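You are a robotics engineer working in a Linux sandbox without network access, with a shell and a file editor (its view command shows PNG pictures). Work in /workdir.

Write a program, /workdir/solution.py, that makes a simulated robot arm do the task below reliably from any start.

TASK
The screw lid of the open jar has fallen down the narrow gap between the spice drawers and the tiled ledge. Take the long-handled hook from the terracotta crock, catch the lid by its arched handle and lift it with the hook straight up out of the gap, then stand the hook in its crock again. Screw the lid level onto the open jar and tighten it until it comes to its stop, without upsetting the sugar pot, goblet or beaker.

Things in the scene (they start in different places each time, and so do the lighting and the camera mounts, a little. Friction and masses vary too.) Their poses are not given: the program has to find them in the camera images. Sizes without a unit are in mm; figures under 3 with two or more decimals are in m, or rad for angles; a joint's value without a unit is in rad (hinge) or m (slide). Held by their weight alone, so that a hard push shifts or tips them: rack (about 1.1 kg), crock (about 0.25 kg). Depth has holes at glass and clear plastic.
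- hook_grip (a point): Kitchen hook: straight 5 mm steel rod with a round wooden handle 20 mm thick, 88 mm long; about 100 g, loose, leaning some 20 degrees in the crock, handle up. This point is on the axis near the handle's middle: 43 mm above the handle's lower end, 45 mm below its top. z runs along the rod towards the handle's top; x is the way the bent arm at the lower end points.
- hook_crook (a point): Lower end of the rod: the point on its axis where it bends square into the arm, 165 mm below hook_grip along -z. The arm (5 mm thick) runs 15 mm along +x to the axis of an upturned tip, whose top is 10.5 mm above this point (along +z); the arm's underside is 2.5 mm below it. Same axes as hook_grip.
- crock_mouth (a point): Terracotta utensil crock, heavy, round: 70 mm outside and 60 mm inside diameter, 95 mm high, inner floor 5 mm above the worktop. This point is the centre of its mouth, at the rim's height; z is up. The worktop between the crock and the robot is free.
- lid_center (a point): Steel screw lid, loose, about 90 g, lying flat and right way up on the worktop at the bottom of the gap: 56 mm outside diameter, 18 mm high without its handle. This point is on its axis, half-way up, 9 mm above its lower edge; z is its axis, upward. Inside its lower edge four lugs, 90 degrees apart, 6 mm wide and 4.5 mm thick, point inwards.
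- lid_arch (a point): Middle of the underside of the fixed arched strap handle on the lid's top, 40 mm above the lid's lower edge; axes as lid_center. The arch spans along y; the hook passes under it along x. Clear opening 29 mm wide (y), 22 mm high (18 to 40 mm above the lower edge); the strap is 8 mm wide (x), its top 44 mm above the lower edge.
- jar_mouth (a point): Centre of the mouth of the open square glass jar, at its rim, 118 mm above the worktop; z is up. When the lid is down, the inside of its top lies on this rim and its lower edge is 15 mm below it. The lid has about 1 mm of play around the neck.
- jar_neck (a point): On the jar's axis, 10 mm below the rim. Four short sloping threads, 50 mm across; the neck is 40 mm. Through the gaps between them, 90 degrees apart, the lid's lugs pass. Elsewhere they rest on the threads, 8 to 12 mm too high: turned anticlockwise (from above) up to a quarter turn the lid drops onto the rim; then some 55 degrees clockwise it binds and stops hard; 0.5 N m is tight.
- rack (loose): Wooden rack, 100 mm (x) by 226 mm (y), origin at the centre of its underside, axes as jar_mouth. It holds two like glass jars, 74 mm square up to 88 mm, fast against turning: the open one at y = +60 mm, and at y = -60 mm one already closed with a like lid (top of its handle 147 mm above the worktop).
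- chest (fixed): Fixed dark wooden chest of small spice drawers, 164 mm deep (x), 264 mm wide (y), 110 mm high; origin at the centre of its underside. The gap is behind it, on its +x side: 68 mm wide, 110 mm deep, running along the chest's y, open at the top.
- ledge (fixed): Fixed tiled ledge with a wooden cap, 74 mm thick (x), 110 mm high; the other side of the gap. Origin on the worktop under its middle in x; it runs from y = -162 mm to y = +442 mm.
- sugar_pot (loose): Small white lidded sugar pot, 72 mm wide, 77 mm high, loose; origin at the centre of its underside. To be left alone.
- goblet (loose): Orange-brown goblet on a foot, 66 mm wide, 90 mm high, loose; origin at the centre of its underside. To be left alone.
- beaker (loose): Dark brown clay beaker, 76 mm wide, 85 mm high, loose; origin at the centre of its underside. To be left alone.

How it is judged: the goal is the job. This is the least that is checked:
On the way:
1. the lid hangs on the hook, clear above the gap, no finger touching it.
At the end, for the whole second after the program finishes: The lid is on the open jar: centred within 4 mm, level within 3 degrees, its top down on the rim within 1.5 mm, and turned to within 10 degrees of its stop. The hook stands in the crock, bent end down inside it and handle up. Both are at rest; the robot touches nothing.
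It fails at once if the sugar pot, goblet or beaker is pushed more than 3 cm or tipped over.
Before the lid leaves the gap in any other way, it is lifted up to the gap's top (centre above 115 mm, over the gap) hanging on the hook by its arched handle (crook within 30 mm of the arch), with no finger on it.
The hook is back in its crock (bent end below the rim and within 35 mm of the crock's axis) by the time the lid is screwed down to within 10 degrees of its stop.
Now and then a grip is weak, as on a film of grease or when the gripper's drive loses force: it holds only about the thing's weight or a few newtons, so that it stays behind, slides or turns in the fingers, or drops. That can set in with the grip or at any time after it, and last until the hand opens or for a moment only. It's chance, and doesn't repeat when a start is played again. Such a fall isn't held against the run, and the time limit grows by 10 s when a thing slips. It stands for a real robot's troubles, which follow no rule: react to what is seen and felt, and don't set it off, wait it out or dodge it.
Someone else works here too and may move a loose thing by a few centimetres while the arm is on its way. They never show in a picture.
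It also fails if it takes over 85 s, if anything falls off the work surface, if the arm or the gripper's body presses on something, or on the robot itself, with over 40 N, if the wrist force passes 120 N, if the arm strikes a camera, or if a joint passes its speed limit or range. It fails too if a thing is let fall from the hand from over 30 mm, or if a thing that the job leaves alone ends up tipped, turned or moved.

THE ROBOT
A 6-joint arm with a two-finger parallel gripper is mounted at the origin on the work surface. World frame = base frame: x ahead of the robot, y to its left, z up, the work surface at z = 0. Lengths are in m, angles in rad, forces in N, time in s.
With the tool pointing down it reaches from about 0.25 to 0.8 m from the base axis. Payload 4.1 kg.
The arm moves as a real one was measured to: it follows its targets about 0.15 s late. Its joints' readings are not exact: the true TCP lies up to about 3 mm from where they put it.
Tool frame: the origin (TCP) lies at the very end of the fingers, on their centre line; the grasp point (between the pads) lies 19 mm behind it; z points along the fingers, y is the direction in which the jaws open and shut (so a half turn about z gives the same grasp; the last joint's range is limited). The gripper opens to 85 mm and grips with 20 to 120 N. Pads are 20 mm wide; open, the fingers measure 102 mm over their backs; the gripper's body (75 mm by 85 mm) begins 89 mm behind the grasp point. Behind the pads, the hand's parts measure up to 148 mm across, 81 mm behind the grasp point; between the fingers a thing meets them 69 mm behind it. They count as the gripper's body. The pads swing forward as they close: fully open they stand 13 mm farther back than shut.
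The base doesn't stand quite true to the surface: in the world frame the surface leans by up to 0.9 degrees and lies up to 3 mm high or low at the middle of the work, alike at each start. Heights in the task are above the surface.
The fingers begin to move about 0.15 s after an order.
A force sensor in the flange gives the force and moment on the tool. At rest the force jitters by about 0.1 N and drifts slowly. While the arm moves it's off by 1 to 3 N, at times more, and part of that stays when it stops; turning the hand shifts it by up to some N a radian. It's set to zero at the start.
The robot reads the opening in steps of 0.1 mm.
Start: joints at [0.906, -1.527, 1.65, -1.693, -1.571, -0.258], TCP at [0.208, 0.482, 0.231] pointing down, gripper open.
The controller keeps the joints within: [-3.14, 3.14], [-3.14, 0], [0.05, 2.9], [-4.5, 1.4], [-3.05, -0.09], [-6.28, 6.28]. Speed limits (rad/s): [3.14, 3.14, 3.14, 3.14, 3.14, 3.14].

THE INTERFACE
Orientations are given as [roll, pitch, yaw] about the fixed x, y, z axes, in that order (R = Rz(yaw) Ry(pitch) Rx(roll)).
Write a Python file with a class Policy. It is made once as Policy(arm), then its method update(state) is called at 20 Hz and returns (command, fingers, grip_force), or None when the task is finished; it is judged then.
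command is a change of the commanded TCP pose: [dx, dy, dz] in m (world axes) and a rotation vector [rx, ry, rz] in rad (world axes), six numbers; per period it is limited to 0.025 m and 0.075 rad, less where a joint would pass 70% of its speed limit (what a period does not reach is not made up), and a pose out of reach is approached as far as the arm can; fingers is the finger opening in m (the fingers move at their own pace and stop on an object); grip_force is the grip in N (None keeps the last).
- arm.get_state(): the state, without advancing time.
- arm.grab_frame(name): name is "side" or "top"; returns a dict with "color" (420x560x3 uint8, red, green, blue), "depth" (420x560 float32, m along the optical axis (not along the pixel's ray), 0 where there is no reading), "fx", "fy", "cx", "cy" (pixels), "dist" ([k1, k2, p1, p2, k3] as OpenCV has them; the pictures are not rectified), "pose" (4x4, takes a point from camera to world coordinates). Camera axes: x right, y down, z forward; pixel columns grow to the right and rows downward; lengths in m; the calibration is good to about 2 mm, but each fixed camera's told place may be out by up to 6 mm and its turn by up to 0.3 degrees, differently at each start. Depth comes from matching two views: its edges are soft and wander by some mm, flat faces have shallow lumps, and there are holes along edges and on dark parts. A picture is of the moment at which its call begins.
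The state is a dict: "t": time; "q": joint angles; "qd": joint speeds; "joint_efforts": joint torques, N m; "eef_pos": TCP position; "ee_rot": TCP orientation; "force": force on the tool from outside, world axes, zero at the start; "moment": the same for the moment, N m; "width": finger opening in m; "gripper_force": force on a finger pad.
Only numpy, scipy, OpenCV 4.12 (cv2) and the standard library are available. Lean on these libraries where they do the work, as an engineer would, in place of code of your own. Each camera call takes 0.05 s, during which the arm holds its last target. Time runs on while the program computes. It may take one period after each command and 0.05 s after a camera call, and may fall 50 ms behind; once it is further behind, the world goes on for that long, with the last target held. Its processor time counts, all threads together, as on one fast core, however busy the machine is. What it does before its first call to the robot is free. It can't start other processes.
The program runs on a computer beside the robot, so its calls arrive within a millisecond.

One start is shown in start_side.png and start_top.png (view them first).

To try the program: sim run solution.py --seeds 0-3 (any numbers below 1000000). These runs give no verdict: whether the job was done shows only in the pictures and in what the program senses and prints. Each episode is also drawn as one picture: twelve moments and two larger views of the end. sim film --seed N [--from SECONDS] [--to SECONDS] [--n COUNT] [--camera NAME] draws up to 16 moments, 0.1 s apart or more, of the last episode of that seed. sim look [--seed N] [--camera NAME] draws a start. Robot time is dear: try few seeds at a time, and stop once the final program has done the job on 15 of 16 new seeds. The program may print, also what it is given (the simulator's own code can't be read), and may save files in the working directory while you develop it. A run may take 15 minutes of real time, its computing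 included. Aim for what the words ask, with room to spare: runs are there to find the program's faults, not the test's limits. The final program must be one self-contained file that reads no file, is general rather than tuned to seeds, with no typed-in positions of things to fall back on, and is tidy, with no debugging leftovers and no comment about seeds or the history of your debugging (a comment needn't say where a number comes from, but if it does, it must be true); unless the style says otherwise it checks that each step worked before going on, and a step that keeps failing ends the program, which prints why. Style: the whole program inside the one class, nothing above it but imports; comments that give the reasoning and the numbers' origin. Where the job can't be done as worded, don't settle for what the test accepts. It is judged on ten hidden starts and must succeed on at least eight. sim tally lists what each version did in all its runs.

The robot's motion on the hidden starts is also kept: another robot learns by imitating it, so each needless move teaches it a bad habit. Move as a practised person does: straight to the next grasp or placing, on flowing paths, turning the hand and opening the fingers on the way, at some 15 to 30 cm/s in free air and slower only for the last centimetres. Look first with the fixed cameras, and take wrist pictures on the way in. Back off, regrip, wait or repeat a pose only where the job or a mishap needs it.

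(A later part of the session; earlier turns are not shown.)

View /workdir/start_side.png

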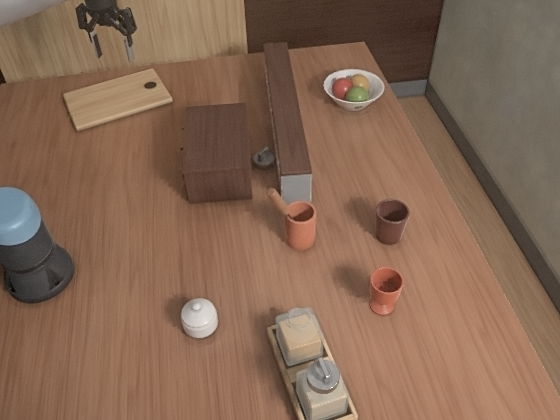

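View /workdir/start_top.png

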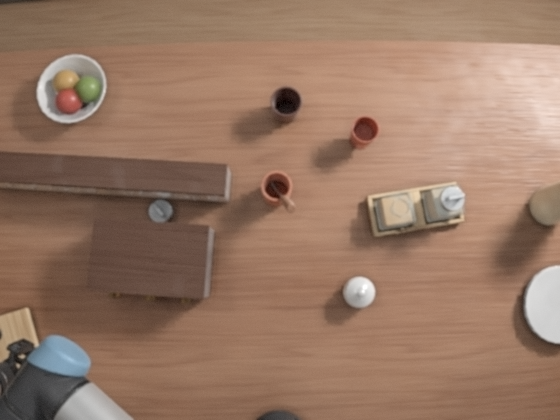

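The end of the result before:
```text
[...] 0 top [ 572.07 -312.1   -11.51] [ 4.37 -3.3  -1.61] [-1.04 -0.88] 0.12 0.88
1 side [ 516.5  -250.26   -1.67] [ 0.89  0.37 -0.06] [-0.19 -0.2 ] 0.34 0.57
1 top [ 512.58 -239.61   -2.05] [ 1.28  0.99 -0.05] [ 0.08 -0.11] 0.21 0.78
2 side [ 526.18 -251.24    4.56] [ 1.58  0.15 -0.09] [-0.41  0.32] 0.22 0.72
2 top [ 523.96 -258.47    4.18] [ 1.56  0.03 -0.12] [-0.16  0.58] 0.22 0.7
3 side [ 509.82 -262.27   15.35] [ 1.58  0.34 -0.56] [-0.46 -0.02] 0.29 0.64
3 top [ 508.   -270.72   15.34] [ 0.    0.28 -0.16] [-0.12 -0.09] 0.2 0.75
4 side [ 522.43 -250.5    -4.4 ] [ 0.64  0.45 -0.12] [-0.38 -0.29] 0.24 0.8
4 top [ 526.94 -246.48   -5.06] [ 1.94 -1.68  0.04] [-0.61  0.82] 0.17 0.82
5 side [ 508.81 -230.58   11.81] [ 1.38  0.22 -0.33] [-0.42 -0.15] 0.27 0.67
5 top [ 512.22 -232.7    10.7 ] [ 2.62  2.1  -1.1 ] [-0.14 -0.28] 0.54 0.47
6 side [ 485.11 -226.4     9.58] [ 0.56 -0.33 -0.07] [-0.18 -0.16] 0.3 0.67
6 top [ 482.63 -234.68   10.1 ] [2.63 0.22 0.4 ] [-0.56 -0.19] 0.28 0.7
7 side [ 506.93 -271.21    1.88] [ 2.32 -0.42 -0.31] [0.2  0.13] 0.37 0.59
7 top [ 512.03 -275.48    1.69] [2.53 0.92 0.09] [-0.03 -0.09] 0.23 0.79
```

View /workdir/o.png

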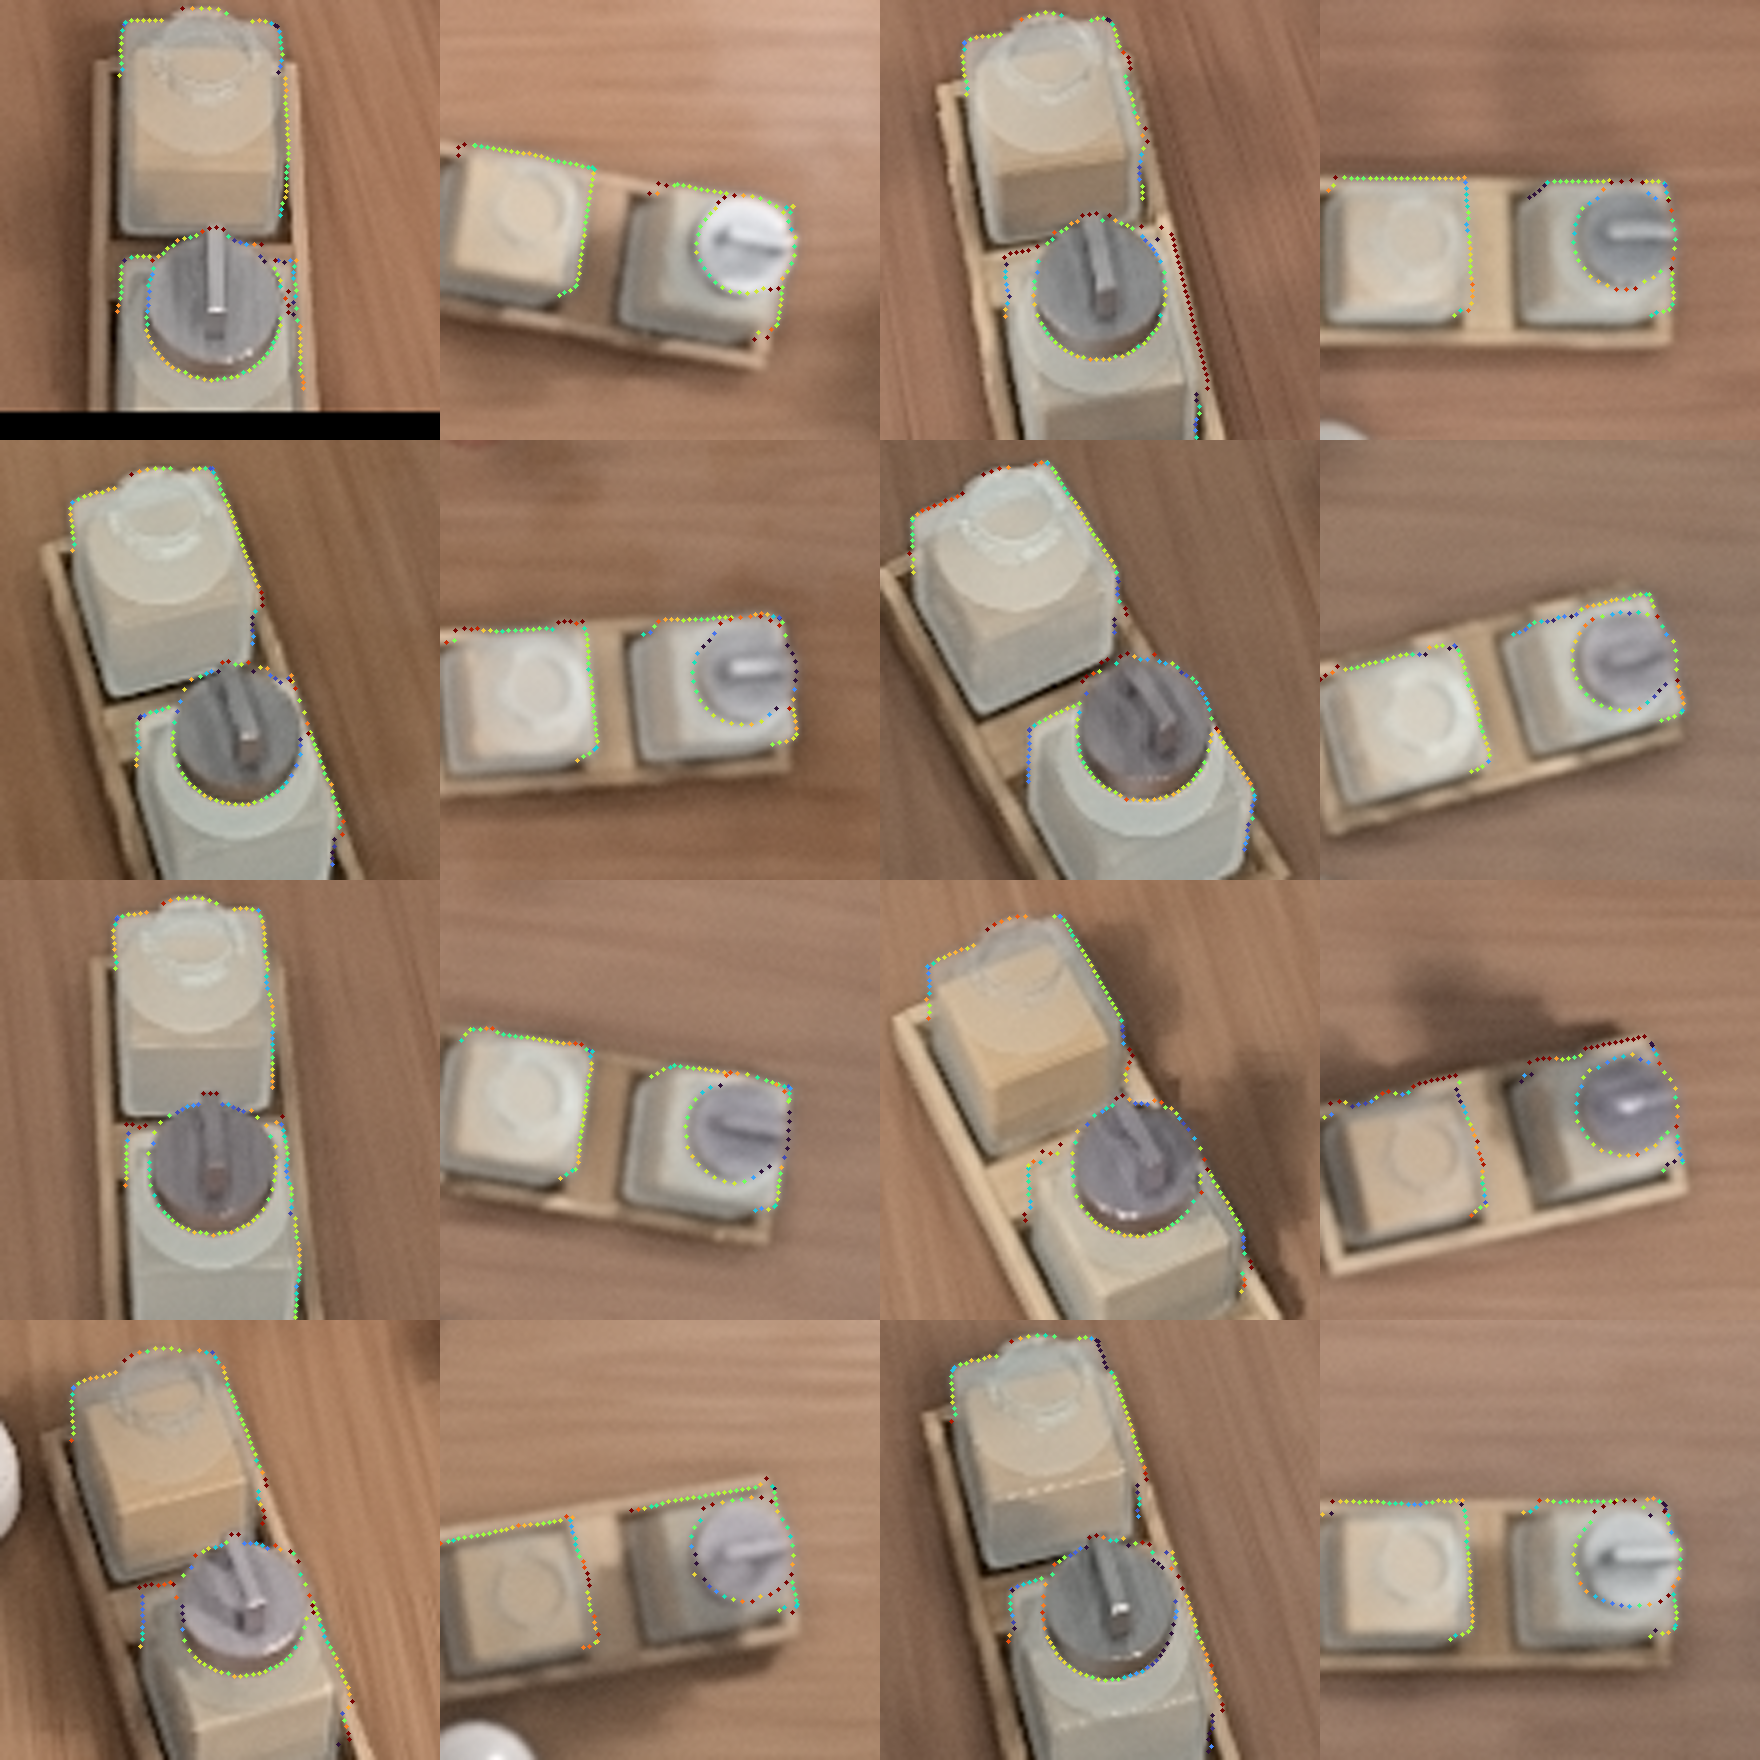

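```bash
cd /workdir; cat > solution.py <<'E'
from types import SimpleNamespace

import cv2
import numpy as np
from scipy.optimize import least_squares
from scipy.spatial import cKDTree
from scipy.spatial.transform import Rotation as Rot


class Policy:
    UP = np.array([0.0, 0.0, 1.0])
    PERIOD = 0.05
    SPEED, TURN_RATE = 0.30, 1.3

    CROCK_RIM, CROCK_FLOOR = 0.095, 0.005
    ROD = 0.0025
    HOLD = 0.138
    LID_RADIUS, LID_TOP = 0.028, 0.018
    WALL = 0.110
    JAR_RIM = 0.118
    THREAD_HEIGHT = 0.025
    HANG_HEIGHT = 0.0375

    def __init__(self, arm):
        self.arm = arm
        self.job = self.do_job()
        self.cameras = {}
        self.frame_R, self.frame_p = Rot.identity(), np.zeros(3)
        self.moves = []
        self.opening, self.grip = 0.085, 60.0

    def update(self, state):
        self.sense(state)
        try:
            next(self.job)
        except StopIteration:
            return None
        except RuntimeError as trouble:
            print("Stopped:", trouble)
            return None
        return self.command(), self.opening, self.grip

    def note(self, *a):
        pass

    # ------------------------------------------------------------------ the job

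    def do_job(self):
        self.survey()
        yield from self.take_hook()
        yield from self.catch_lid()
        yield from self.set_lid_down()
        yield from self.return_hook()
        yield from self.take_lid()
        yield from self.centre_lid()
        yield from self.screw_lid()
        yield from self.leave()

    def take_hook(self):
        self.opening = 0.05
        tcp, R = self.hook_grasp()
        self.go(tcp + 0.11 * self.axis, R)
        yield from self.until(left=0.75)
        view = self.look("side")
        self.track_hook(view)
        self.backdrops.append(view.color)
        tcp, R = self.hook_grasp()
        self.go(tcp + 0.11 * self.axis, R, 0.6)
        yield from self.until(left=0.35)
        self.go(tcp, R, 0.9)
        yield from self.until()
        yield from self.close()
        back = self.R.inv()
        self.held = SimpleNamespace(crook=np.array([0, 0, self.HOLD]), axis=-self.UP, spin=0.0,
                                    zero=back.apply(self.unit(np.cross(np.cross(self.UP, self.axis), -self.axis) * -1)),
                                    scores=0, sightings=[], rest=(self.p, self.R, self.crook))
        away = -self.axis * [1, 1, 0]
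        self.held.zero = back.apply(away)
        out = np.r_[self.crock[:2], 0.125]
        self.go(self.p + out - self.crook, None, 0.9)
        yield from self.until(left=0.25)

    def hook_grasp(self):
        jaw = self.unit(np.cross(self.UP, self.axis))
        jaw *= np.sign(jaw @ self.goal.R.apply([0, 1, 0]))
        R = Rot.from_matrix(np.c_[np.cross(jaw, -self.axis), jaw, -self.axis])
        return self.crook + self.HOLD * self.axis, R

    def catch_lid(self):
        self.carry(self.crook_at(self.goal) + 0.035 * self.UP, self.arm_heading(self.goal.R), time=0.8)
        yield from self.until(left=0.45)
        self.sight_hook(self.look("side"))
        heading = self.entry_heading()
        self.carry(self.in_gap(self.lid - 0.02 * self.ray(heading), 0.015) + 0.14 * self.UP, heading)
        for left in (0.8, 0.4, 0.0):
            yield from self.until(left=left)
            view = self.look("side")
            self.sight_hook(view)
        self.lid = self.fit_lid_top(view, self.lid)
        self.note("lid side", self.lid)
        way = self.ray(heading)
        along = abs(way @ self.gap_along)
        start = self.lid - (0.025 + 0.004 * along) * way
        self.carry(start + 0.05 * self.UP, heading, time=0.7)
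        yield from self.until(left=0.3)
        self.carry(start + self.THREAD_HEIGHT * self.UP, heading, time=0.6)
        yield from self.until(left=0.0)
        self.look("side")
        self.carry(self.lid - (0.0045 - 0.0015 * along) * way + self.THREAD_HEIGHT * self.UP, heading, time=0.6)
        yield from self.until(left=0.0)
        self.look("side")
        self.carry(self.crook_at(self.goal) + 0.02 * self.UP, heading, time=0.5)
        yield from self.until(left=0.15)
        self.carry(self.in_gap(self.lid, 0.0) - 0.0075 * way + 0.18 * self.UP, heading, time=1.1)
        yield from self.until(left=0.7)
        self.look("side")
        yield from self.until(left=0.25)
        self.look("side")

    def entry_heading(self):
        now = self.arm_heading(self.goal.R)
        return now + self.wrap(self.lid_yaw - now, np.pi)

    def in_gap(self, point, play):
        off = (point - self.gap_middle) @ self.gap_across
        return point - (off - np.clip(off, -play, play)) * self.gap_across

    def set_lid_down(self):
        heading = self.arm_heading(self.goal.R)
        way = self.ray(heading)
        spot = self.spot - 0.0075 * way
        self.carry(spot + 0.17 * self.UP, heading)
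        yield from self.until(left=0.45)
        self.carry(spot + 0.05 * self.UP, heading, time=0.8)
        yield from self.until(left=0.25)
        self.carry(spot + self.THREAD_HEIGHT * self.UP, heading, time=0.7)
        yield from self.until()
        self.look("side")
        self.carry(spot - 0.026 * way + self.THREAD_HEIGHT * self.UP, heading, time=0.5)
        yield from self.until(left=0.05)
        self.carry(spot - 0.026 * way + 0.135 * self.UP, heading, time=0.7)
        self.lid = self.spot
        yield from self.until(left=0.3)

    def return_hook(self):
        heading = self.arm_heading(self.goal.R)
        way = self.ray(heading)
        self.carry(self.crock - 0.008 * way + 0.13 * self.UP, heading)
        yield from self.until(left=0.4)
        view = self.look("side")
        self.crock = self.fit_crock(self.points(view, self.crock, 0.1), self.crock)
        self.note("crock", self.crock)
        self.carry(self.crock - 0.008 * way + 0.13 * self.UP, heading, time=0.4)
        yield from self.until(left=0.15)
        self.carry(self.crock - 0.002 * way + 0.06 * self.UP, heading, lean=0.15, time=0.6)
        yield from self.until(left=0.3)
        self.carry(self.crock + 0.008 * way + 0.011 * self.UP, heading, lean=0.36, time=0.8)
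        yield from self.until()
        yield from self.wait(0.1)
        self.opening = 0.075
        yield from self.wait(0.35)
        self.go(self.goal.p - self.goal.R.apply([0, 0, 0.10]), None, 0.6)
        yield from self.until(left=0.2)

    def take_lid(self):
        self.lid = self.find_lid(self.look("side"), self.lid, 0.07)[0]
        self.note("lid on table", self.lid - self.spot)
        sight = self.cameras["side"].pose[:3, 3] - self.rack
        R = self.pointing_down(np.arctan2(sight[1], sight[0]))
        self.go(self.lid + 0.2 * self.UP, R)
        yield from self.until(left=0.6)
        self.go(self.lid + 0.03 * self.UP, R, 1.1)
        yield from self.until(left=0.5)
        view = self.look("side")
        self.lid = self.find_lid(view, self.lid, 0.07)[0]
        self.note("lid on table", self.lid - self.spot)
        self.go(self.lid, R, 0.9)
        yield from self.until()
        self.look("side")
        yield from self.close()
        self.look("side")
        offset = self.R.inv().apply(self.lid - self.p)
        self.lid_in_hand = offset * [1, 0, 1]

    def pointing_down(self, yaw):
        now = self.heading(self.goal.R.apply([1, 0, 0]))
        return Rot.from_euler("xz", [np.pi, now + self.wrap(yaw - now, np.pi)])

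    def lid_at(self, pose):
        return pose.p + pose.R.apply(self.lid_in_hand)

    def move_lid(self, to, time=None):
        self.go(self.goal.p + to - self.lid_at(self.goal), None, time)

    def centre_lid(self):
        self.move_lid(self.lid + 0.145 * self.UP, 0.9)
        yield from self.until(left=0.55)
        self.move_lid(self.rack + 0.145 * self.UP)
        yield from self.until(left=0.9)
        view = self.look("side")
        self.fit_rack(view)
        self.note("rack", self.rack, self.rack_yaw)
        yield from self.until(left=0.3)
        self.move_lid(self.rack + 0.125 * self.UP, 0.5)
        yield from self.until()
        yield from self.wait(0.15)
        view = self.look("side")
        seen = self.fit_held_lid(view)
        self.note("held lid", seen - self.lid_at(self))
        self.recalibrate(seen - self.lid_at(self))
        self.move_lid(self.rack + 0.121 * self.UP, 0.3)
        yield from self.until()
        yield from self.wait(0.1)
        self.zero = self.force, self.moment
        yield from self.press(0.102)
        self.note("landed", self.lid_at(self))
        self.look("side")

    def press(self, floor):
        while self.lid_at(self)[2] > floor and (self.force - self.zero[0])[2] < 2.0:
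            self.nudge(-0.0005 * self.UP)
            yield
        for _ in range(10):
            self.nudge(self.UP * np.clip(0.00002 * ((self.force - self.zero[0])[2] - 5), -0.0005, 0.0005))
            yield

    def screw_lid(self):
        turned = 0
        if self.lid_at(self)[2] > 0.1165:
            raise RuntimeError("rim")
        while self.lid_at(self)[2] > 0.1055 and turned < 2.0:
            push = (self.force - self.zero[0])[2]
            if push < 1.5:
                self.nudge(-0.0005 * self.UP)
            else:
                self.nudge(self.UP * (0.00003 * (push - 5) + 0.00008), 0.02)
                turned += 0.02
            yield
        self.note("dropped", turned, self.lid_at(self))
        yield from self.press(0.09)
        self.note("down", self.lid_at(self))
        self.look("side")
        turned = 0
        while turned < 1.6 and (self.moment - self.zero[1])[2] < 0.35:
            push = (self.force - self.zero[0])[2]
            self.nudge(self.UP * np.clip(0.00002 * (push - 5), -0.0002, 0.0002), -0.015)
            turned += 0.015
            yield
        self.note("tight", turned, self.lid_at(self))
        yield from self.wait(0.3)

    def leave(self):
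        self.opening = 0.08
        yield from self.wait(0.35)
        self.go(self.goal.p + 0.09 * self.UP, None, 0.7)
        yield from self.until()
        yield from self.wait(0.2)
        self.look("side")

    # ------------------------------------------------------------------ motion

    def sense(self, state):
        back = self.frame_R.inv()
        self.t, self.q = state["t"], state["q"]
        self.p = back.apply(state["eef_pos"] - self.frame_p)
        self.R = back * Rot.from_euler("xyz", state["ee_rot"])
        self.force, self.moment = back.apply(state["force"]), back.apply(state["moment"])
        self.width, self.squeeze = state["width"], state["gripper_force"]

    def recalibrate(self, error):
        self.frame_p = self.frame_p - self.frame_R.apply(error)
        for pose in (self, self.goal, self.sent):
            pose.p = pose.p + error

    def go(self, p, R=None, time=None):
        R = self.goal.R if R is None else R
        shift, turn = p - self.goal.p, (R * self.goal.R.inv()).as_rotvec()
        least = np.pi / 2 * max(np.linalg.norm(shift) / self.SPEED, np.linalg.norm(turn) / self.TURN_RATE)
        time = max(time or 0.4, least)
        self.moves.append(SimpleNamespace(shift=shift, turn=turn, time=time, left=time))
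        self.goal = SimpleNamespace(p=np.array(p), R=R)

    def nudge(self, shift, turn=0.0):
        R = Rot.from_rotvec(turn * self.UP) * self.goal.R
        swing = self.goal.R.apply(self.lid_in_hand) - R.apply(self.lid_in_hand) if turn else 0
        self.goal = SimpleNamespace(p=self.goal.p + shift + swing, R=R)

    def command(self):
        elapsed = np.clip(self.t - self.sent_at, self.PERIOD, 2 * self.PERIOD)
        self.sent_at = self.t
        p, R = self.goal.p, self.goal.R
        for move in reversed(self.moves):
            p, R = p - move.shift, Rot.from_rotvec(-move.turn) * R
        for move in self.moves:
            move.left = max(0.0, move.left - elapsed)
            done = (1 + np.cos(np.pi * move.left / move.time)) / 2
            p, R = p + done * move.shift, Rot.from_rotvec(done * move.turn) * R
        while self.moves and self.moves[0].left == 0:
            self.moves.pop(0)
        shift, turn = p - self.sent.p, (R * self.sent.R.inv()).as_rotvec()
        far, wide = np.linalg.norm(shift), np.linalg.norm(turn)
        excess = max(1.0, far / 0.024, wide / 0.072, (wide + far / 0.4) / 0.105)
        shift, turn = shift / excess, turn / excess
        self.sent = SimpleNamespace(p=self.sent.p + shift, R=Rot.from_rotvec(turn) * self.sent.R)
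        return np.r_[self.frame_R.apply(shift), self.frame_R.apply(turn)]

    def until(self, left=0.0):
        while any(move.left > left + 1e-6 for move in self.moves):
            yield

    def wait(self, time):
        end = self.t + time - 1e-6
        while self.t < end:
            yield

    def close(self):
        self.opening = 0.0
        end = self.t + 1.0
        while self.squeeze < 0.8 * self.grip and self.t < end:
            yield
        yield
        self.note("closed", self.width, self.squeeze)

    def hook_axes(self, spin=None):
        z = self.held.axis
        x = self.unit(self.held.zero - (self.held.zero @ z) * z)
        return Rot.from_matrix(np.c_[x, np.cross(z, x), z]) * Rot.from_euler("z", self.held.spin if spin is None else spin)

    def crook_at(self, pose):
        return pose.p + pose.R.apply(self.held.crook)

    def arm_heading(self, R):
        return self.heading((R * self.hook_axes()).apply([1, 0, 0]))

    def carry(self, crook, heading, lean=0.0, time=None):
        R = Rot.from_euler("yz", [-lean, heading]) * self.hook_axes().inv()
        self.go(crook - R.apply(self.held.crook), R, time)

    # ------------------------------------------------------------------ cameras

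    def look(self, name):
        self.sense(self.arm.get_state())
        frame = self.arm.grab_frame(name)
        if name not in self.cameras:
            K = np.array([[frame["fx"], 0, frame["cx"]], [0, frame["fy"], frame["cy"]], [0, 0, 1]])
            flat = cv2.initInverseRectificationMap(K, frame["dist"], None, np.eye(3), frame["depth"].shape[::-1], cv2.CV_32FC2)[0]
            self.cameras[name] = SimpleNamespace(K=K, dist=frame["dist"], pose=frame["pose"].copy(),
                                                 rays=np.dstack([flat, np.ones_like(frame["depth"])]))
        return SimpleNamespace(camera=self.cameras[name], color=frame["color"], depth=frame["depth"],
                               p=self.p, R=self.R, xyz=None)

    def cloud(self, view):
        if view.xyz is None:
            depth = cv2.medianBlur(view.depth, 3)
            step = cv2.morphologyEx(depth, cv2.MORPH_GRADIENT, np.ones((3, 3)))
            view.solid = (depth > 0) & (step < 0.015)
            view.xyz = cv2.transform(view.camera.rays * depth[..., None], view.camera.pose[:3])
        return view.xyz

    def points(self, view, near, radius):
        xyz = self.cloud(view)
        close = (xyz[..., 0] - near[0]) ** 2 + (xyz[..., 1] - near[1]) ** 2 < radius ** 2
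        return xyz[close & view.solid].astype(float)

    def project(self, view, points):
        camera = view.camera
        local = (np.reshape(points, (-1, 3)) - camera.pose[:3, 3]) @ camera.pose[:3, :3]
        uv = cv2.projectPoints(local, np.zeros(3), np.zeros(3), camera.K, camera.dist)[0]
        return uv.reshape(np.shape(points)[:-1] + (2,))

    @staticmethod
    def sample(image, uv):
        return cv2.remap(image, uv.astype(np.float32), None, cv2.INTER_LINEAR, borderMode=cv2.BORDER_REPLICATE)

    def survey(self):
        top, side = self.look("top"), self.look("side")
        self.level([top, side])
        self.sense(self.arm.get_state())
        self.goal, self.sent = (SimpleNamespace(p=self.p, R=self.R) for _ in range(2))
        self.sent_at = self.t
        self.backdrops = [side.color]

        tip = self.find_handle_top(top)
        walls = self.points(top, tip, 0.13)
        walls = walls[(walls[:, 2] > 0.04) & (walls[:, 2] < 0.1), :2]
        guesses = [(tip - 0.06 * self.ray(a)) * [1, 1, 0] for a in np.arange(0, 2 * np.pi, 0.2)]
        guess = max(guesses, key=lambda c: np.sum(abs(np.linalg.norm(walls - c[:2], axis=1) - 0.0325) < 0.008))
        crocks = [self.fit_crock(self.points(view, guess, 0.1), guess) for view in (top, side)]
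        self.crock = np.mean(crocks, axis=0)
        for view, crock in zip((top, side), crocks):
            view.camera.pose[:3, 3] += self.crock - crock
            view.xyz = None
        self.fit_hook([top, side])
        self.find_gap(top)
        self.lid, self.lid_yaw = self.find_lid(top, self.gap_middle, 0.2, in_gap=True)
        self.note("crocks", crocks, "lid", self.lid, np.degrees(self.lid_yaw), "off", (self.lid - self.gap_middle) @ self.gap_across)
        self.find_rack(top)
        self.find_spot(top)
        self.note("rack", self.rack, self.rack_yaw, "spot", self.spot, "frame", self.frame_p)

    def level(self, views):
        planes = []
        for view in views:
            points = self.cloud(view)[::4, ::4][view.solid[::4, ::4]].astype(float)
            points = points[(abs(points[:, 2]) < 0.025) & (np.hypot(points[:, 0], points[:, 1]) < 0.9) & (points[:, 0] > 0.15)]
            inliers = points
            for _ in range(4):
                middle, normal = inliers.mean(axis=0), np.linalg.eigh(np.cov(inliers.T))[1][:, 0]
                inliers = points[abs((points - middle) @ normal) < 0.005]
            planes.append((middle, normal * np.sign(normal[2])))
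        up = self.unit(sum(normal for _, normal in planes))
        self.frame_R = Rot.from_rotvec(np.cross(self.UP, up))
        levels = []
        for view, (middle, normal) in zip(views, planes):
            pose = view.camera.pose
            height = (pose[:3, 3] - middle) @ normal
            pose[:3, :3] = (self.frame_R.inv() * Rot.from_rotvec(np.cross(normal, up))).as_matrix() @ pose[:3, :3]
            pose[:3, 3] = self.frame_R.inv().apply(pose[:3, 3])
            levels.append(pose[2, 3] - height)
            pose[2, 3] = height
            view.xyz = None
        self.frame_p = up * np.mean(levels)

    def blobs(self, view, mask):
        count, labels, stats, _ = cv2.connectedComponentsWithStats(mask.astype(np.uint8))
        for label in np.argsort(-stats[1:, cv2.CC_STAT_AREA]) + 1:
            x, y, w, h, area = stats[label]
            if area >= 10:
                box = np.s_[y:y + h, x:x + w]
                yield self.cloud(view)[box][labels[box] == label].astype(float)

    def find_handle_top(self, view):
        for blob in self.blobs(view, (self.cloud(view)[..., 2] > 0.16) & (view.depth > 0)):
            middle = np.median(blob, axis=0)
            if blob[:, 2].max() < 0.225 and np.ptp(blob[:, :2], axis=0).max() < 0.06 and 0.25 < np.hypot(*middle[:2]) < 0.8:
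                return middle
        raise RuntimeError("the hook's handle is not to be seen")

    def fit_crock(self, points, guess):
        wall = points[(points[:, 2] > 0.025) & (points[:, 2] < 0.1), :2]
        centre = guess[:2]
        for reach in (0.06, 0.045):
            near = wall[np.linalg.norm(wall - centre, axis=1) < reach]
            centre = least_squares(lambda c: np.linalg.norm(near - c, axis=1) - 0.0325, centre, loss="cauchy", f_scale=0.004).x
        return np.r_[centre, 0.0]

    def fit_hook(self, views):
        handle = np.vstack([self.points(view, self.crock, 0.1) for view in views])
        handle = handle[(handle[:, 2] > 0.125) & (handle[:, 2] < 0.215)]

        def line(x):
            return self.crock + 0.0273 * self.ray(x[0]) + self.CROCK_RIM * self.UP, self.unit(np.r_[x[1:], 1.0])

        def misfit(x):
            rim, axis = line(x)
            return np.r_[np.linalg.norm(np.cross(handle - rim, axis), axis=1) - 0.009, 0.03 * self.wrap(x[0] - self.heading(axis))]

        bearing = self.heading(np.median(handle, axis=0) - self.crock)
        rim, self.axis = line(least_squares(misfit, np.r_[bearing, 0.4 * self.ray(bearing)[:2]], loss="soft_l1", f_scale=0.003).x)
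        self.crook = rim - self.axis * (self.CROCK_RIM - self.CROCK_FLOOR - self.ROD) / self.axis[2]
        self.note("hook", np.degrees([self.heading(rim - self.crock), self.heading(self.axis), np.arccos(self.axis[2])]), self.crook - self.crock)

    def track_hook(self, view):
        crock = self.fit_crock(self.points(view, self.crock, 0.1), self.crock)
        self.note("crock moved", crock - self.crock)

    def find_gap(self, view):
        tops = self.blobs(view, (abs(self.cloud(view)[..., 2] - self.WALL) < 0.008) & view.solid)
        boxes = []
        for _, blob in zip(range(2), tops):
            values, axes = np.linalg.eigh(np.cov(blob[:, :2].T))
            corners = cv2.boxPoints(cv2.minAreaRect(blob[:, :2].astype(np.float32)))
            sides = sorted([corners[1] - corners[0], corners[2] - corners[1]], key=np.linalg.norm)
            boxes.append((np.linalg.norm(sides[0]), np.r_[corners.mean(axis=0), 0.0], self.unit(np.r_[sides[1], 0.0])))
        (_, ledge, self.gap_along), (_, chest, _) = sorted(boxes, key=lambda box: box[0])
        across = np.cross(self.gap_along, self.UP)
        self.gap_across = across * np.sign(across @ (ledge - chest))
        apart = (ledge - chest) @ self.gap_across
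        self.note("gap", apart, [b[0] for b in boxes])
        self.gap_middle = chest + self.gap_across * (0.116 + (apart - 0.187) / 2)

    def find_spot(self, view):
        wanted = self.crock * (1 - 0.17 / np.linalg.norm(self.crock))
        things = self.points(view, wanted, 0.25)
        things = cKDTree(things[things[:, 2] > 0.015, :2])
        steps = np.mgrid[-0.06:0.061:0.01, -0.06:0.061:0.01].reshape(2, -1).T
        room = np.minimum(things.query(wanted[:2] + steps)[0], 0.1)
        self.spot = wanted + np.r_[steps[np.argmax(room - 0.2 * np.linalg.norm(steps, axis=1))], 0.0]

    # ------------------------------------------------------------------ the lid

    @staticmethod
    def warmth(color):
        red, blue = color[..., 0] + np.float32(8), color[..., 2] + np.float32(8)
        return (red - blue) / (red + blue)

    def find_lid(self, view, near, radius, in_gap=False):
        xyz = self.cloud(view)
        mask = (xyz[..., 2] > 0.010) & (xyz[..., 2] < 0.05) & (view.depth > 0)
        mask &= np.hypot(xyz[..., 0] - near[0], xyz[..., 1] - near[1]) < radius
        if in_gap:
            mask &= abs((xyz - self.gap_middle) @ self.gap_across) < 0.024
        mask = cv2.morphologyEx((mask & (self.warmth(view.color) < 0.1)).astype(np.uint8), cv2.MORPH_OPEN, np.ones((3, 3)))
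        blob = next(self.blobs(view, mask), None)
        if blob is None or len(blob) < 80:
            return None
        centre = self.fit_lid_top(view, blob.mean(axis=0) * [1, 1, 0])
        inside = (np.hypot(xyz[..., 0] - centre[0], xyz[..., 1] - centre[1]) < 0.023) & (view.depth > 0) & (xyz[..., 2] < 0.055)
        points = xyz[inside].astype(float)
        low, high = np.percentile(points[:, 2], [25, 98])
        weight = np.maximum(points[:, 2] - (low + high) / 2, 0)
        eye = view.camera.pose[:3, 3]
        strap = eye + (points - eye) * ((0.042 - eye[2]) / (points[:, 2:] - eye[2]))
        across = np.linalg.eigh(np.cov(strap[:, :2].T, aweights=weight))[1][:, 0]
        return centre, self.heading(across)

    def in_sight(self, view, points):
        eye = view.camera.pose[:3, 3]
        seen = np.ones(len(points), bool)
        uv = self.project(view, points)
        nearest = cv2.erode(np.where(view.depth > 0, view.depth, np.float32(9)), np.ones((5, 5)))
        return self.sample(nearest, uv[None])[0] > (points - eye) @ view.camera.pose[:3, 2] - 0.045

    def fit_lid_top(self, view, centre):
        ring = self.ray(np.linspace(0, 2 * np.pi, 48, endpoint=False))
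        steps = np.arange(-0.008, 0.0081, 0.0005)
        warmth = self.warmth(view.color)
        for _ in range(3):
            top = centre + self.LID_TOP * self.UP
            out = ring[self.in_sight(view, top + self.LID_RADIUS * ring)]
            if len(out) < 12:
                break
            profile = self.sample(warmth, self.project(view, top + (self.LID_RADIUS + steps)[:, None] * out[:, None]))
            rise = profile[:, 8:] - profile[:, :-8]
            weight = np.maximum(rise - 0.7 * abs(rise.max(axis=1, keepdims=True)), 0) + 1e-9
            edge = weight @ steps[4:-4] / weight.sum(axis=1)
            fit = least_squares(lambda x: np.r_[out[:, :2] @ x[:2] + x[2] - edge, 2 * x[2]], np.zeros(3), loss="cauchy", f_scale=0.001)
            centre = centre + np.r_[fit.x[:2], 0.0]
        self.note("lid top", len(out), fit.x, np.median(abs(fit.fun)))
        return centre

    # ------------------------------------------------------------------ the hook in the hand

    def contrast(self, view, uv):
        now = np.log(self.sample(view.color, uv) + np.float32(8))
        changes = []
        for backdrop in self.backdrops:
            ratio = now - np.log(self.sample(backdrop, uv) + np.float32(8))
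            ratio = np.clip(128 + 200 * ratio, 0, 255).astype(np.uint8)
            ratio = (ratio.astype(np.float32) - cv2.medianBlur(ratio, 21)) / 200
            changes.append(np.hypot(ratio.mean(axis=2), 1.5 * (ratio[..., 0] - ratio[..., 2])))
        return np.tanh(np.min(changes, axis=0) / 0.2)

    def sight_hook(self, view):
        held = self.held
        crook, axis = self.crook_at(view), view.R.apply(held.axis)
        foot, head = self.project(view, np.array([crook, crook + 0.1 * axis]))
        length = np.linalg.norm(head - foot)
        down = (foot - head) / length
        right = np.array([down[1], -down[0]])
        rows, cols = np.arange(-round(length), 20, 0.5), np.arange(-24, 24.1, 0.5)
        change = self.contrast(view, foot + rows[:, None, None] * down + cols[:, None] * right)

        ridge = cv2.GaussianBlur(change, (0, 0), 1.5) - cv2.GaussianBlur(change, (0, 0), 4.0)
        shaft = np.nonzero(rows < -8)[0]
        leans = np.arange(-0.12, 0.121, 0.01)
        column = np.arange(len(cols))
        lines = np.array([self.sample(ridge, np.dstack(np.broadcast_arrays(column + 2 * lean * rows[shaft, None], shaft[:, None]))).mean(axis=0)
                          for lean in leans])[:, 24:-24]
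        i, j = np.unravel_index(lines.argmax(), lines.shape)
        lean, j = leans[i], j + 24

        spins = np.radians(np.arange(-180, 180, 10))
        grid = np.dstack(np.meshgrid(np.arange(-11, 11.1, 0.5), np.arange(-13, 10.1, 0.5)))
        window = change[np.searchsorted(rows, -23):, j - 23:j + 24]
        arms = (view.R * self.hook_axes(spins)).apply([0.015, 0, 0])
        bends = (self.project(view, crook + np.stack([arms, arms + 0.008 * axis], axis=1)) - foot) @ np.c_[right, down]
        matches = []
        for elbow, tip in bends:
            shape = np.zeros(np.multiply(grid.shape[:2], 4), np.float32)
            line = (np.array([[-20 * lean, -20], [0, 0], elbow, tip]) - grid[0, 0]) * 8 + 1.5
            cv2.polylines(shape, [line.round().astype(np.int32)], False, 1.0, 20)
            shape = cv2.GaussianBlur(cv2.resize(shape, grid.shape[1::-1], interpolation=cv2.INTER_AREA), (0, 0), 1.0)
            matches.append(cv2.matchTemplate(window, shape, cv2.TM_CCOEFF_NORMED).max(axis=1))
        matches = np.array(matches)
        held.scores = held.scores + matches.max(axis=1)
        best = np.argmax(held.scores + 0.03 * np.cos(spins))
        held.spin = spins[best]
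        drop = matches[best].argmax() * 0.5 - 10
        self.note("hook seen", "line %.2f" % lines.max(), "off", cols[j], drop, "lean %.2f" % lean, "match %.2f" % matches[best].max(),
                  "spin %.0f" % np.degrees(spins[matches.max(axis=1).argmax()]), "all %.0f" % np.degrees(held.spin))
        self.debug = change
        held.sightings.append((view, right, foot + cols[j] * right + drop * down, head + (cols[j] - lean * length) * right))
        self.solve_hook()

    def solve_hook(self):
        held = self.held
        rest_p, rest_R, rest_crook = held.rest

        def model(x):
            return np.array([x[3], x[4], self.HOLD + x[5]]), self.unit(np.array([x[6], 0.0, -1.0]))

        def misfit(x):
            crook, axis = model(x)
            start = rest_p + x[:3] + rest_R.apply(crook) - rest_crook
            terms = [x / [0.003, 0.004, 0.003, 0.006, 0.0007, 0.005, 0.04], [start[2] / 0.001, start @ rest_R.apply([1, 0, 0]) / 0.005]]
            for view, right, foot, head in held.sightings:
                uv = self.project(view, view.p + x[:3] + view.R.apply([crook, crook + 0.1 * axis]))
                terms += [(uv[0] - foot) / 0.6, [(uv[1] - head) @ right / 0.6]]
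            return np.concatenate(terms)

        fit = least_squares(misfit, np.zeros(7), loss="soft_l1", x_scale=0.003)
        held.crook, held.axis = model(fit.x)
        self.note("   solve", fit.x * 1e3, fit.fun[7:])
        self.recalibrate(fit.x[:3])
        held.rest = (rest_p + fit.x[:3], rest_R, rest_crook)
        for view, *_ in held.sightings:
            view.p = view.p + fit.x[:3]

    # ------------------------------------------------------------------ the jars

    def cylinder(self, radius, low, high):
        ring = radius * self.ray(np.linspace(0, 2 * np.pi, 32, endpoint=False))
        return np.vstack([ring + low * self.UP, ring + high * self.UP])

    def rack_solids(self, origin, yaw):
        body = np.array([[x * a, y * b, z] for x in (-1, 1) for y in (-1, 1) for z in (0.012, 0.083) for a, b in ((0.037, 0.034), (0.034, 0.037))])
        behind = [0, -0.12, 0]
        solids = body, self.cylinder(0.02, 0.09, self.JAR_RIM), body + behind, self.cylinder(self.LID_RADIUS, 0.103, 0.121) + behind
        turn = Rot.from_euler("z", yaw).as_matrix()
        return [solid @ turn.T + origin for solid in solids]

    def outline(self, view, solid):
        uv = self.project(view, solid)
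        order = cv2.convexHull(uv.astype(np.float32), returnPoints=False)[:, 0]
        sides = np.roll(uv[order], -1, axis=0) - uv[order]
        lengths = np.linalg.norm(sides, axis=1)
        return order, uv[order], sides[:, ::-1] * [1, -1] / lengths[:, None], lengths

    def outside(self, view, solid, uv):
        _, corners, normals, _ = self.outline(view, solid)
        return (uv @ normals.T - np.sum(normals * corners, axis=1)).max(axis=1)

    def contour(self, view, solid):
        order, _, normals, lengths = self.outline(view, solid)
        ends = np.r_[0, np.cumsum(lengths)]
        along = np.arange(0.5, ends[-1], 1.0)
        loop = solid[np.r_[order, order[0]]]
        return np.column_stack([np.interp(along, ends, axis) for axis in loop.T]), normals[np.searchsorted(ends, along) - 1]

    def edge_offsets(self, view, points, normals, reach):
        steps = np.arange(-reach - 0.75, reach + 0.76, 0.25)
        color = self.sample(view.color.astype(np.float32), self.project(view, points)[:, None] + steps[:, None] * normals[:, None])
        profile = np.dstack([color @ [0.3, 0.59, 0.11] / 120, 2.5 * self.warmth(color)])
        rise = np.linalg.norm(profile[:, 6:] - profile[:, :-6], axis=2)
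        weight = np.maximum(rise - 0.7 * rise.max(axis=1, keepdims=True), 0) + 1e-9
        return weight @ steps[3:-3] / weight.sum(axis=1)

    def fit_edges(self, view, points, normals, motions, reach):
        uv = self.project(view, points)
        slopes = np.column_stack([np.sum((self.project(view, points + 1e-3 * motion) - uv) * normals, axis=1) * 1e3 for motion in motions] + [np.ones(len(uv))])
        offsets = self.edge_offsets(view, points, normals, reach)
        fit = least_squares(lambda x: slopes @ x - offsets, np.zeros(len(motions) + 1), jac=lambda x: slopes.copy(), loss="cauchy", f_scale=0.4, x_scale="jac")
        self.note("   edges", fit.x * 1e3, len(uv), np.mean(abs(fit.fun) < 0.6))
        return fit.x[:-1], np.mean(abs(fit.fun) < 0.6)

    def find_rack(self, view):
        xyz = self.cloud(view)
        glass = cv2.morphologyEx((view.depth == 0).astype(np.uint8), cv2.MORPH_OPEN, np.ones((9, 9)))
        count, labels, stats, middles = cv2.connectedComponentsWithStats(glass)
        rays = self.sample(view.camera.rays, middles[None, 1:])[0] @ view.camera.pose[:3, :3].T
        eye = view.camera.pose[:3, 3]
        jars = eye + rays * (0.05 - eye[2]) / rays[:, 2:]
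        lids = [np.median(blob, axis=0) for blob in self.blobs(view, (abs(xyz[..., 2] - 0.122) < 0.008) & view.solid & (self.warmth(view.color) < 0.1)) if len(blob) > 100]
        pairs = [(area, jar, lid) for area, jar in zip(stats[1:, cv2.CC_STAT_AREA], jars) for lid in lids if abs(np.linalg.norm((jar - lid)[:2]) - 0.12) < 0.02]
        if not pairs:
            raise RuntimeError("the jars are not to be seen")
        _, jar, lid = max(pairs, key=lambda pair: pair[0])
        self.rack, self.rack_yaw = jar * [1, 1, 0], self.heading(jar - lid) - np.pi / 2

    def fit_rack(self, view):
        glass = cv2.morphologyEx((view.depth == 0).astype(np.uint8), cv2.MORPH_OPEN, np.ones((5, 5)))
        middle = self.project(view, self.rack - 0.06 * self.ray(self.rack_yaw + np.pi / 2) + 0.06 * self.UP)
        rims = [rim[:, 0] for rim in cv2.findContours(glass, cv2.RETR_LIST, cv2.CHAIN_APPROX_NONE)[0]
                if len(rim) > 60 and np.linalg.norm(rim[:, 0].mean(axis=0) - middle) < 70]
        rim = np.vstack(rims)[::2]
        rim = rim[rim[:, 1] < glass.shape[0] - 1]

        def misfit(x):
            *glassy, lid = (self.outside(view, solid, rim) for solid in self.rack_solids(np.r_[x[:2], 0.0], x[2]))
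            return np.maximum(np.min(glassy, axis=0), -lid) + 0.5

        x = np.r_[self.rack[:2], self.rack_yaw]
        for scale in (5.0, 1.0):
            x = least_squares(misfit, x, loss="cauchy", f_scale=scale, x_scale=[1, 1, 10], xtol=1e-4, max_nfev=12).x
        self.note("   holes", x)
        for reach in (2.5, 1.5):
            origin = np.r_[x[:2], 0.0]
            body, neck, _, lid = self.rack_solids(origin, x[2])
            points, normals = [], []
            for solid, other in ((body, neck), (neck, body), (lid, body)):
                p, n = self.contour(view, solid)
                uv = self.project(view, p)
                keep = (self.outside(view, other, uv) > 1.5) & (uv[:, 1] < glass.shape[0] - 4)
                if solid is lid:
                    keep &= n[:, 1] > -0.4
                else:
                    keep &= (p[:, 2] > 0.05) & (uv[:, 1] < self.project(view, origin + 0.083 * self.UP)[1])
                points.append(p[keep])
                normals.append(n[keep])
            points, normals = np.vstack(points), np.vstack(normals)
            step, _ = self.fit_edges(view, points, normals, [*np.eye(3)[:2], np.cross(self.UP, points - origin)], reach)
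            x = x + step
        self.rack, self.rack_yaw = np.r_[x[:2], 0.0], x[2]

    def fit_held_lid(self, view):
        centre = self.lid_at(view)
        for reach in (4.0, 2.0, 1.5):
            points, normals = self.contour(view, self.cylinder(self.LID_RADIUS, 0, self.LID_TOP) + centre)
            keep = abs((points - centre) @ view.R.apply([0, 1, 0])) < 0.024
            step, _ = self.fit_edges(view, points[keep], normals[keep], np.eye(3)[:2], reach)
            centre = centre + np.r_[step, 0.0]
        return centre

    # ------------------------------------------------------------------ small geometry

    @staticmethod
    def unit(vector):
        return vector / np.linalg.norm(vector)

    @staticmethod
    def ray(angle):
        return np.stack([np.cos(angle), np.sin(angle), np.zeros_like(angle)], axis=-1)

    @staticmethod
    def heading(vector):
        return np.arctan2(vector[1], vector[0])

    @staticmethod
    def wrap(angle, period=2 * np.pi):
        return (angle + period / 2) % period - period / 2
E
cat > off.py <<'E'
import sys,time;from u import *;from solution import Policy
np.set_printoptions(precision=4,suppress=True,linewidth=200)
class Arm:
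    def __init__(s,d): s.d=d
    def get_state(s): return s.d['state']
    def grab_frame(s,n): return s.d[n][0]
class P(Policy):
    def note(s,*a):
        if 'edges' not in a[0] or 1: print('   ',*a)
for k in range(8):
    print(k);p=P(Arm(load(k)));t=time.time();p.survey();t1=time.time()
    v=p.look('side');r=p.find_lid(v,p.lid,.06,True);t2=time.time()
    print('  SIDE',r and ((r[0]-p.lid)*1e3,np.degrees(p.wrap(r[1]-p.lid_yaw,np.pi))));p.fit_rack(v);print('  rack',p.rack,p.rack_yaw,'T',t1-t,t2-t1,time.time()-t2)
E
python3 off.py
```

```text
0
Traceback (most recent call last):
  File "/workdir/off.py", line 11, in <module>
    print(k);p=P(Arm(load(k)));t=time.time();p.survey();t1=time.time()
                                             ~~~~~~~~^^
  File "/workdir/solution.py", line 383, in survey
    tip = self.find_handle_top(top)
  File "/workdir/solution.py", line 437, in find_handle_top
    raise RuntimeError("the hook's handle is not to be seen")
RuntimeError: the hook's handle is not to be seen
```

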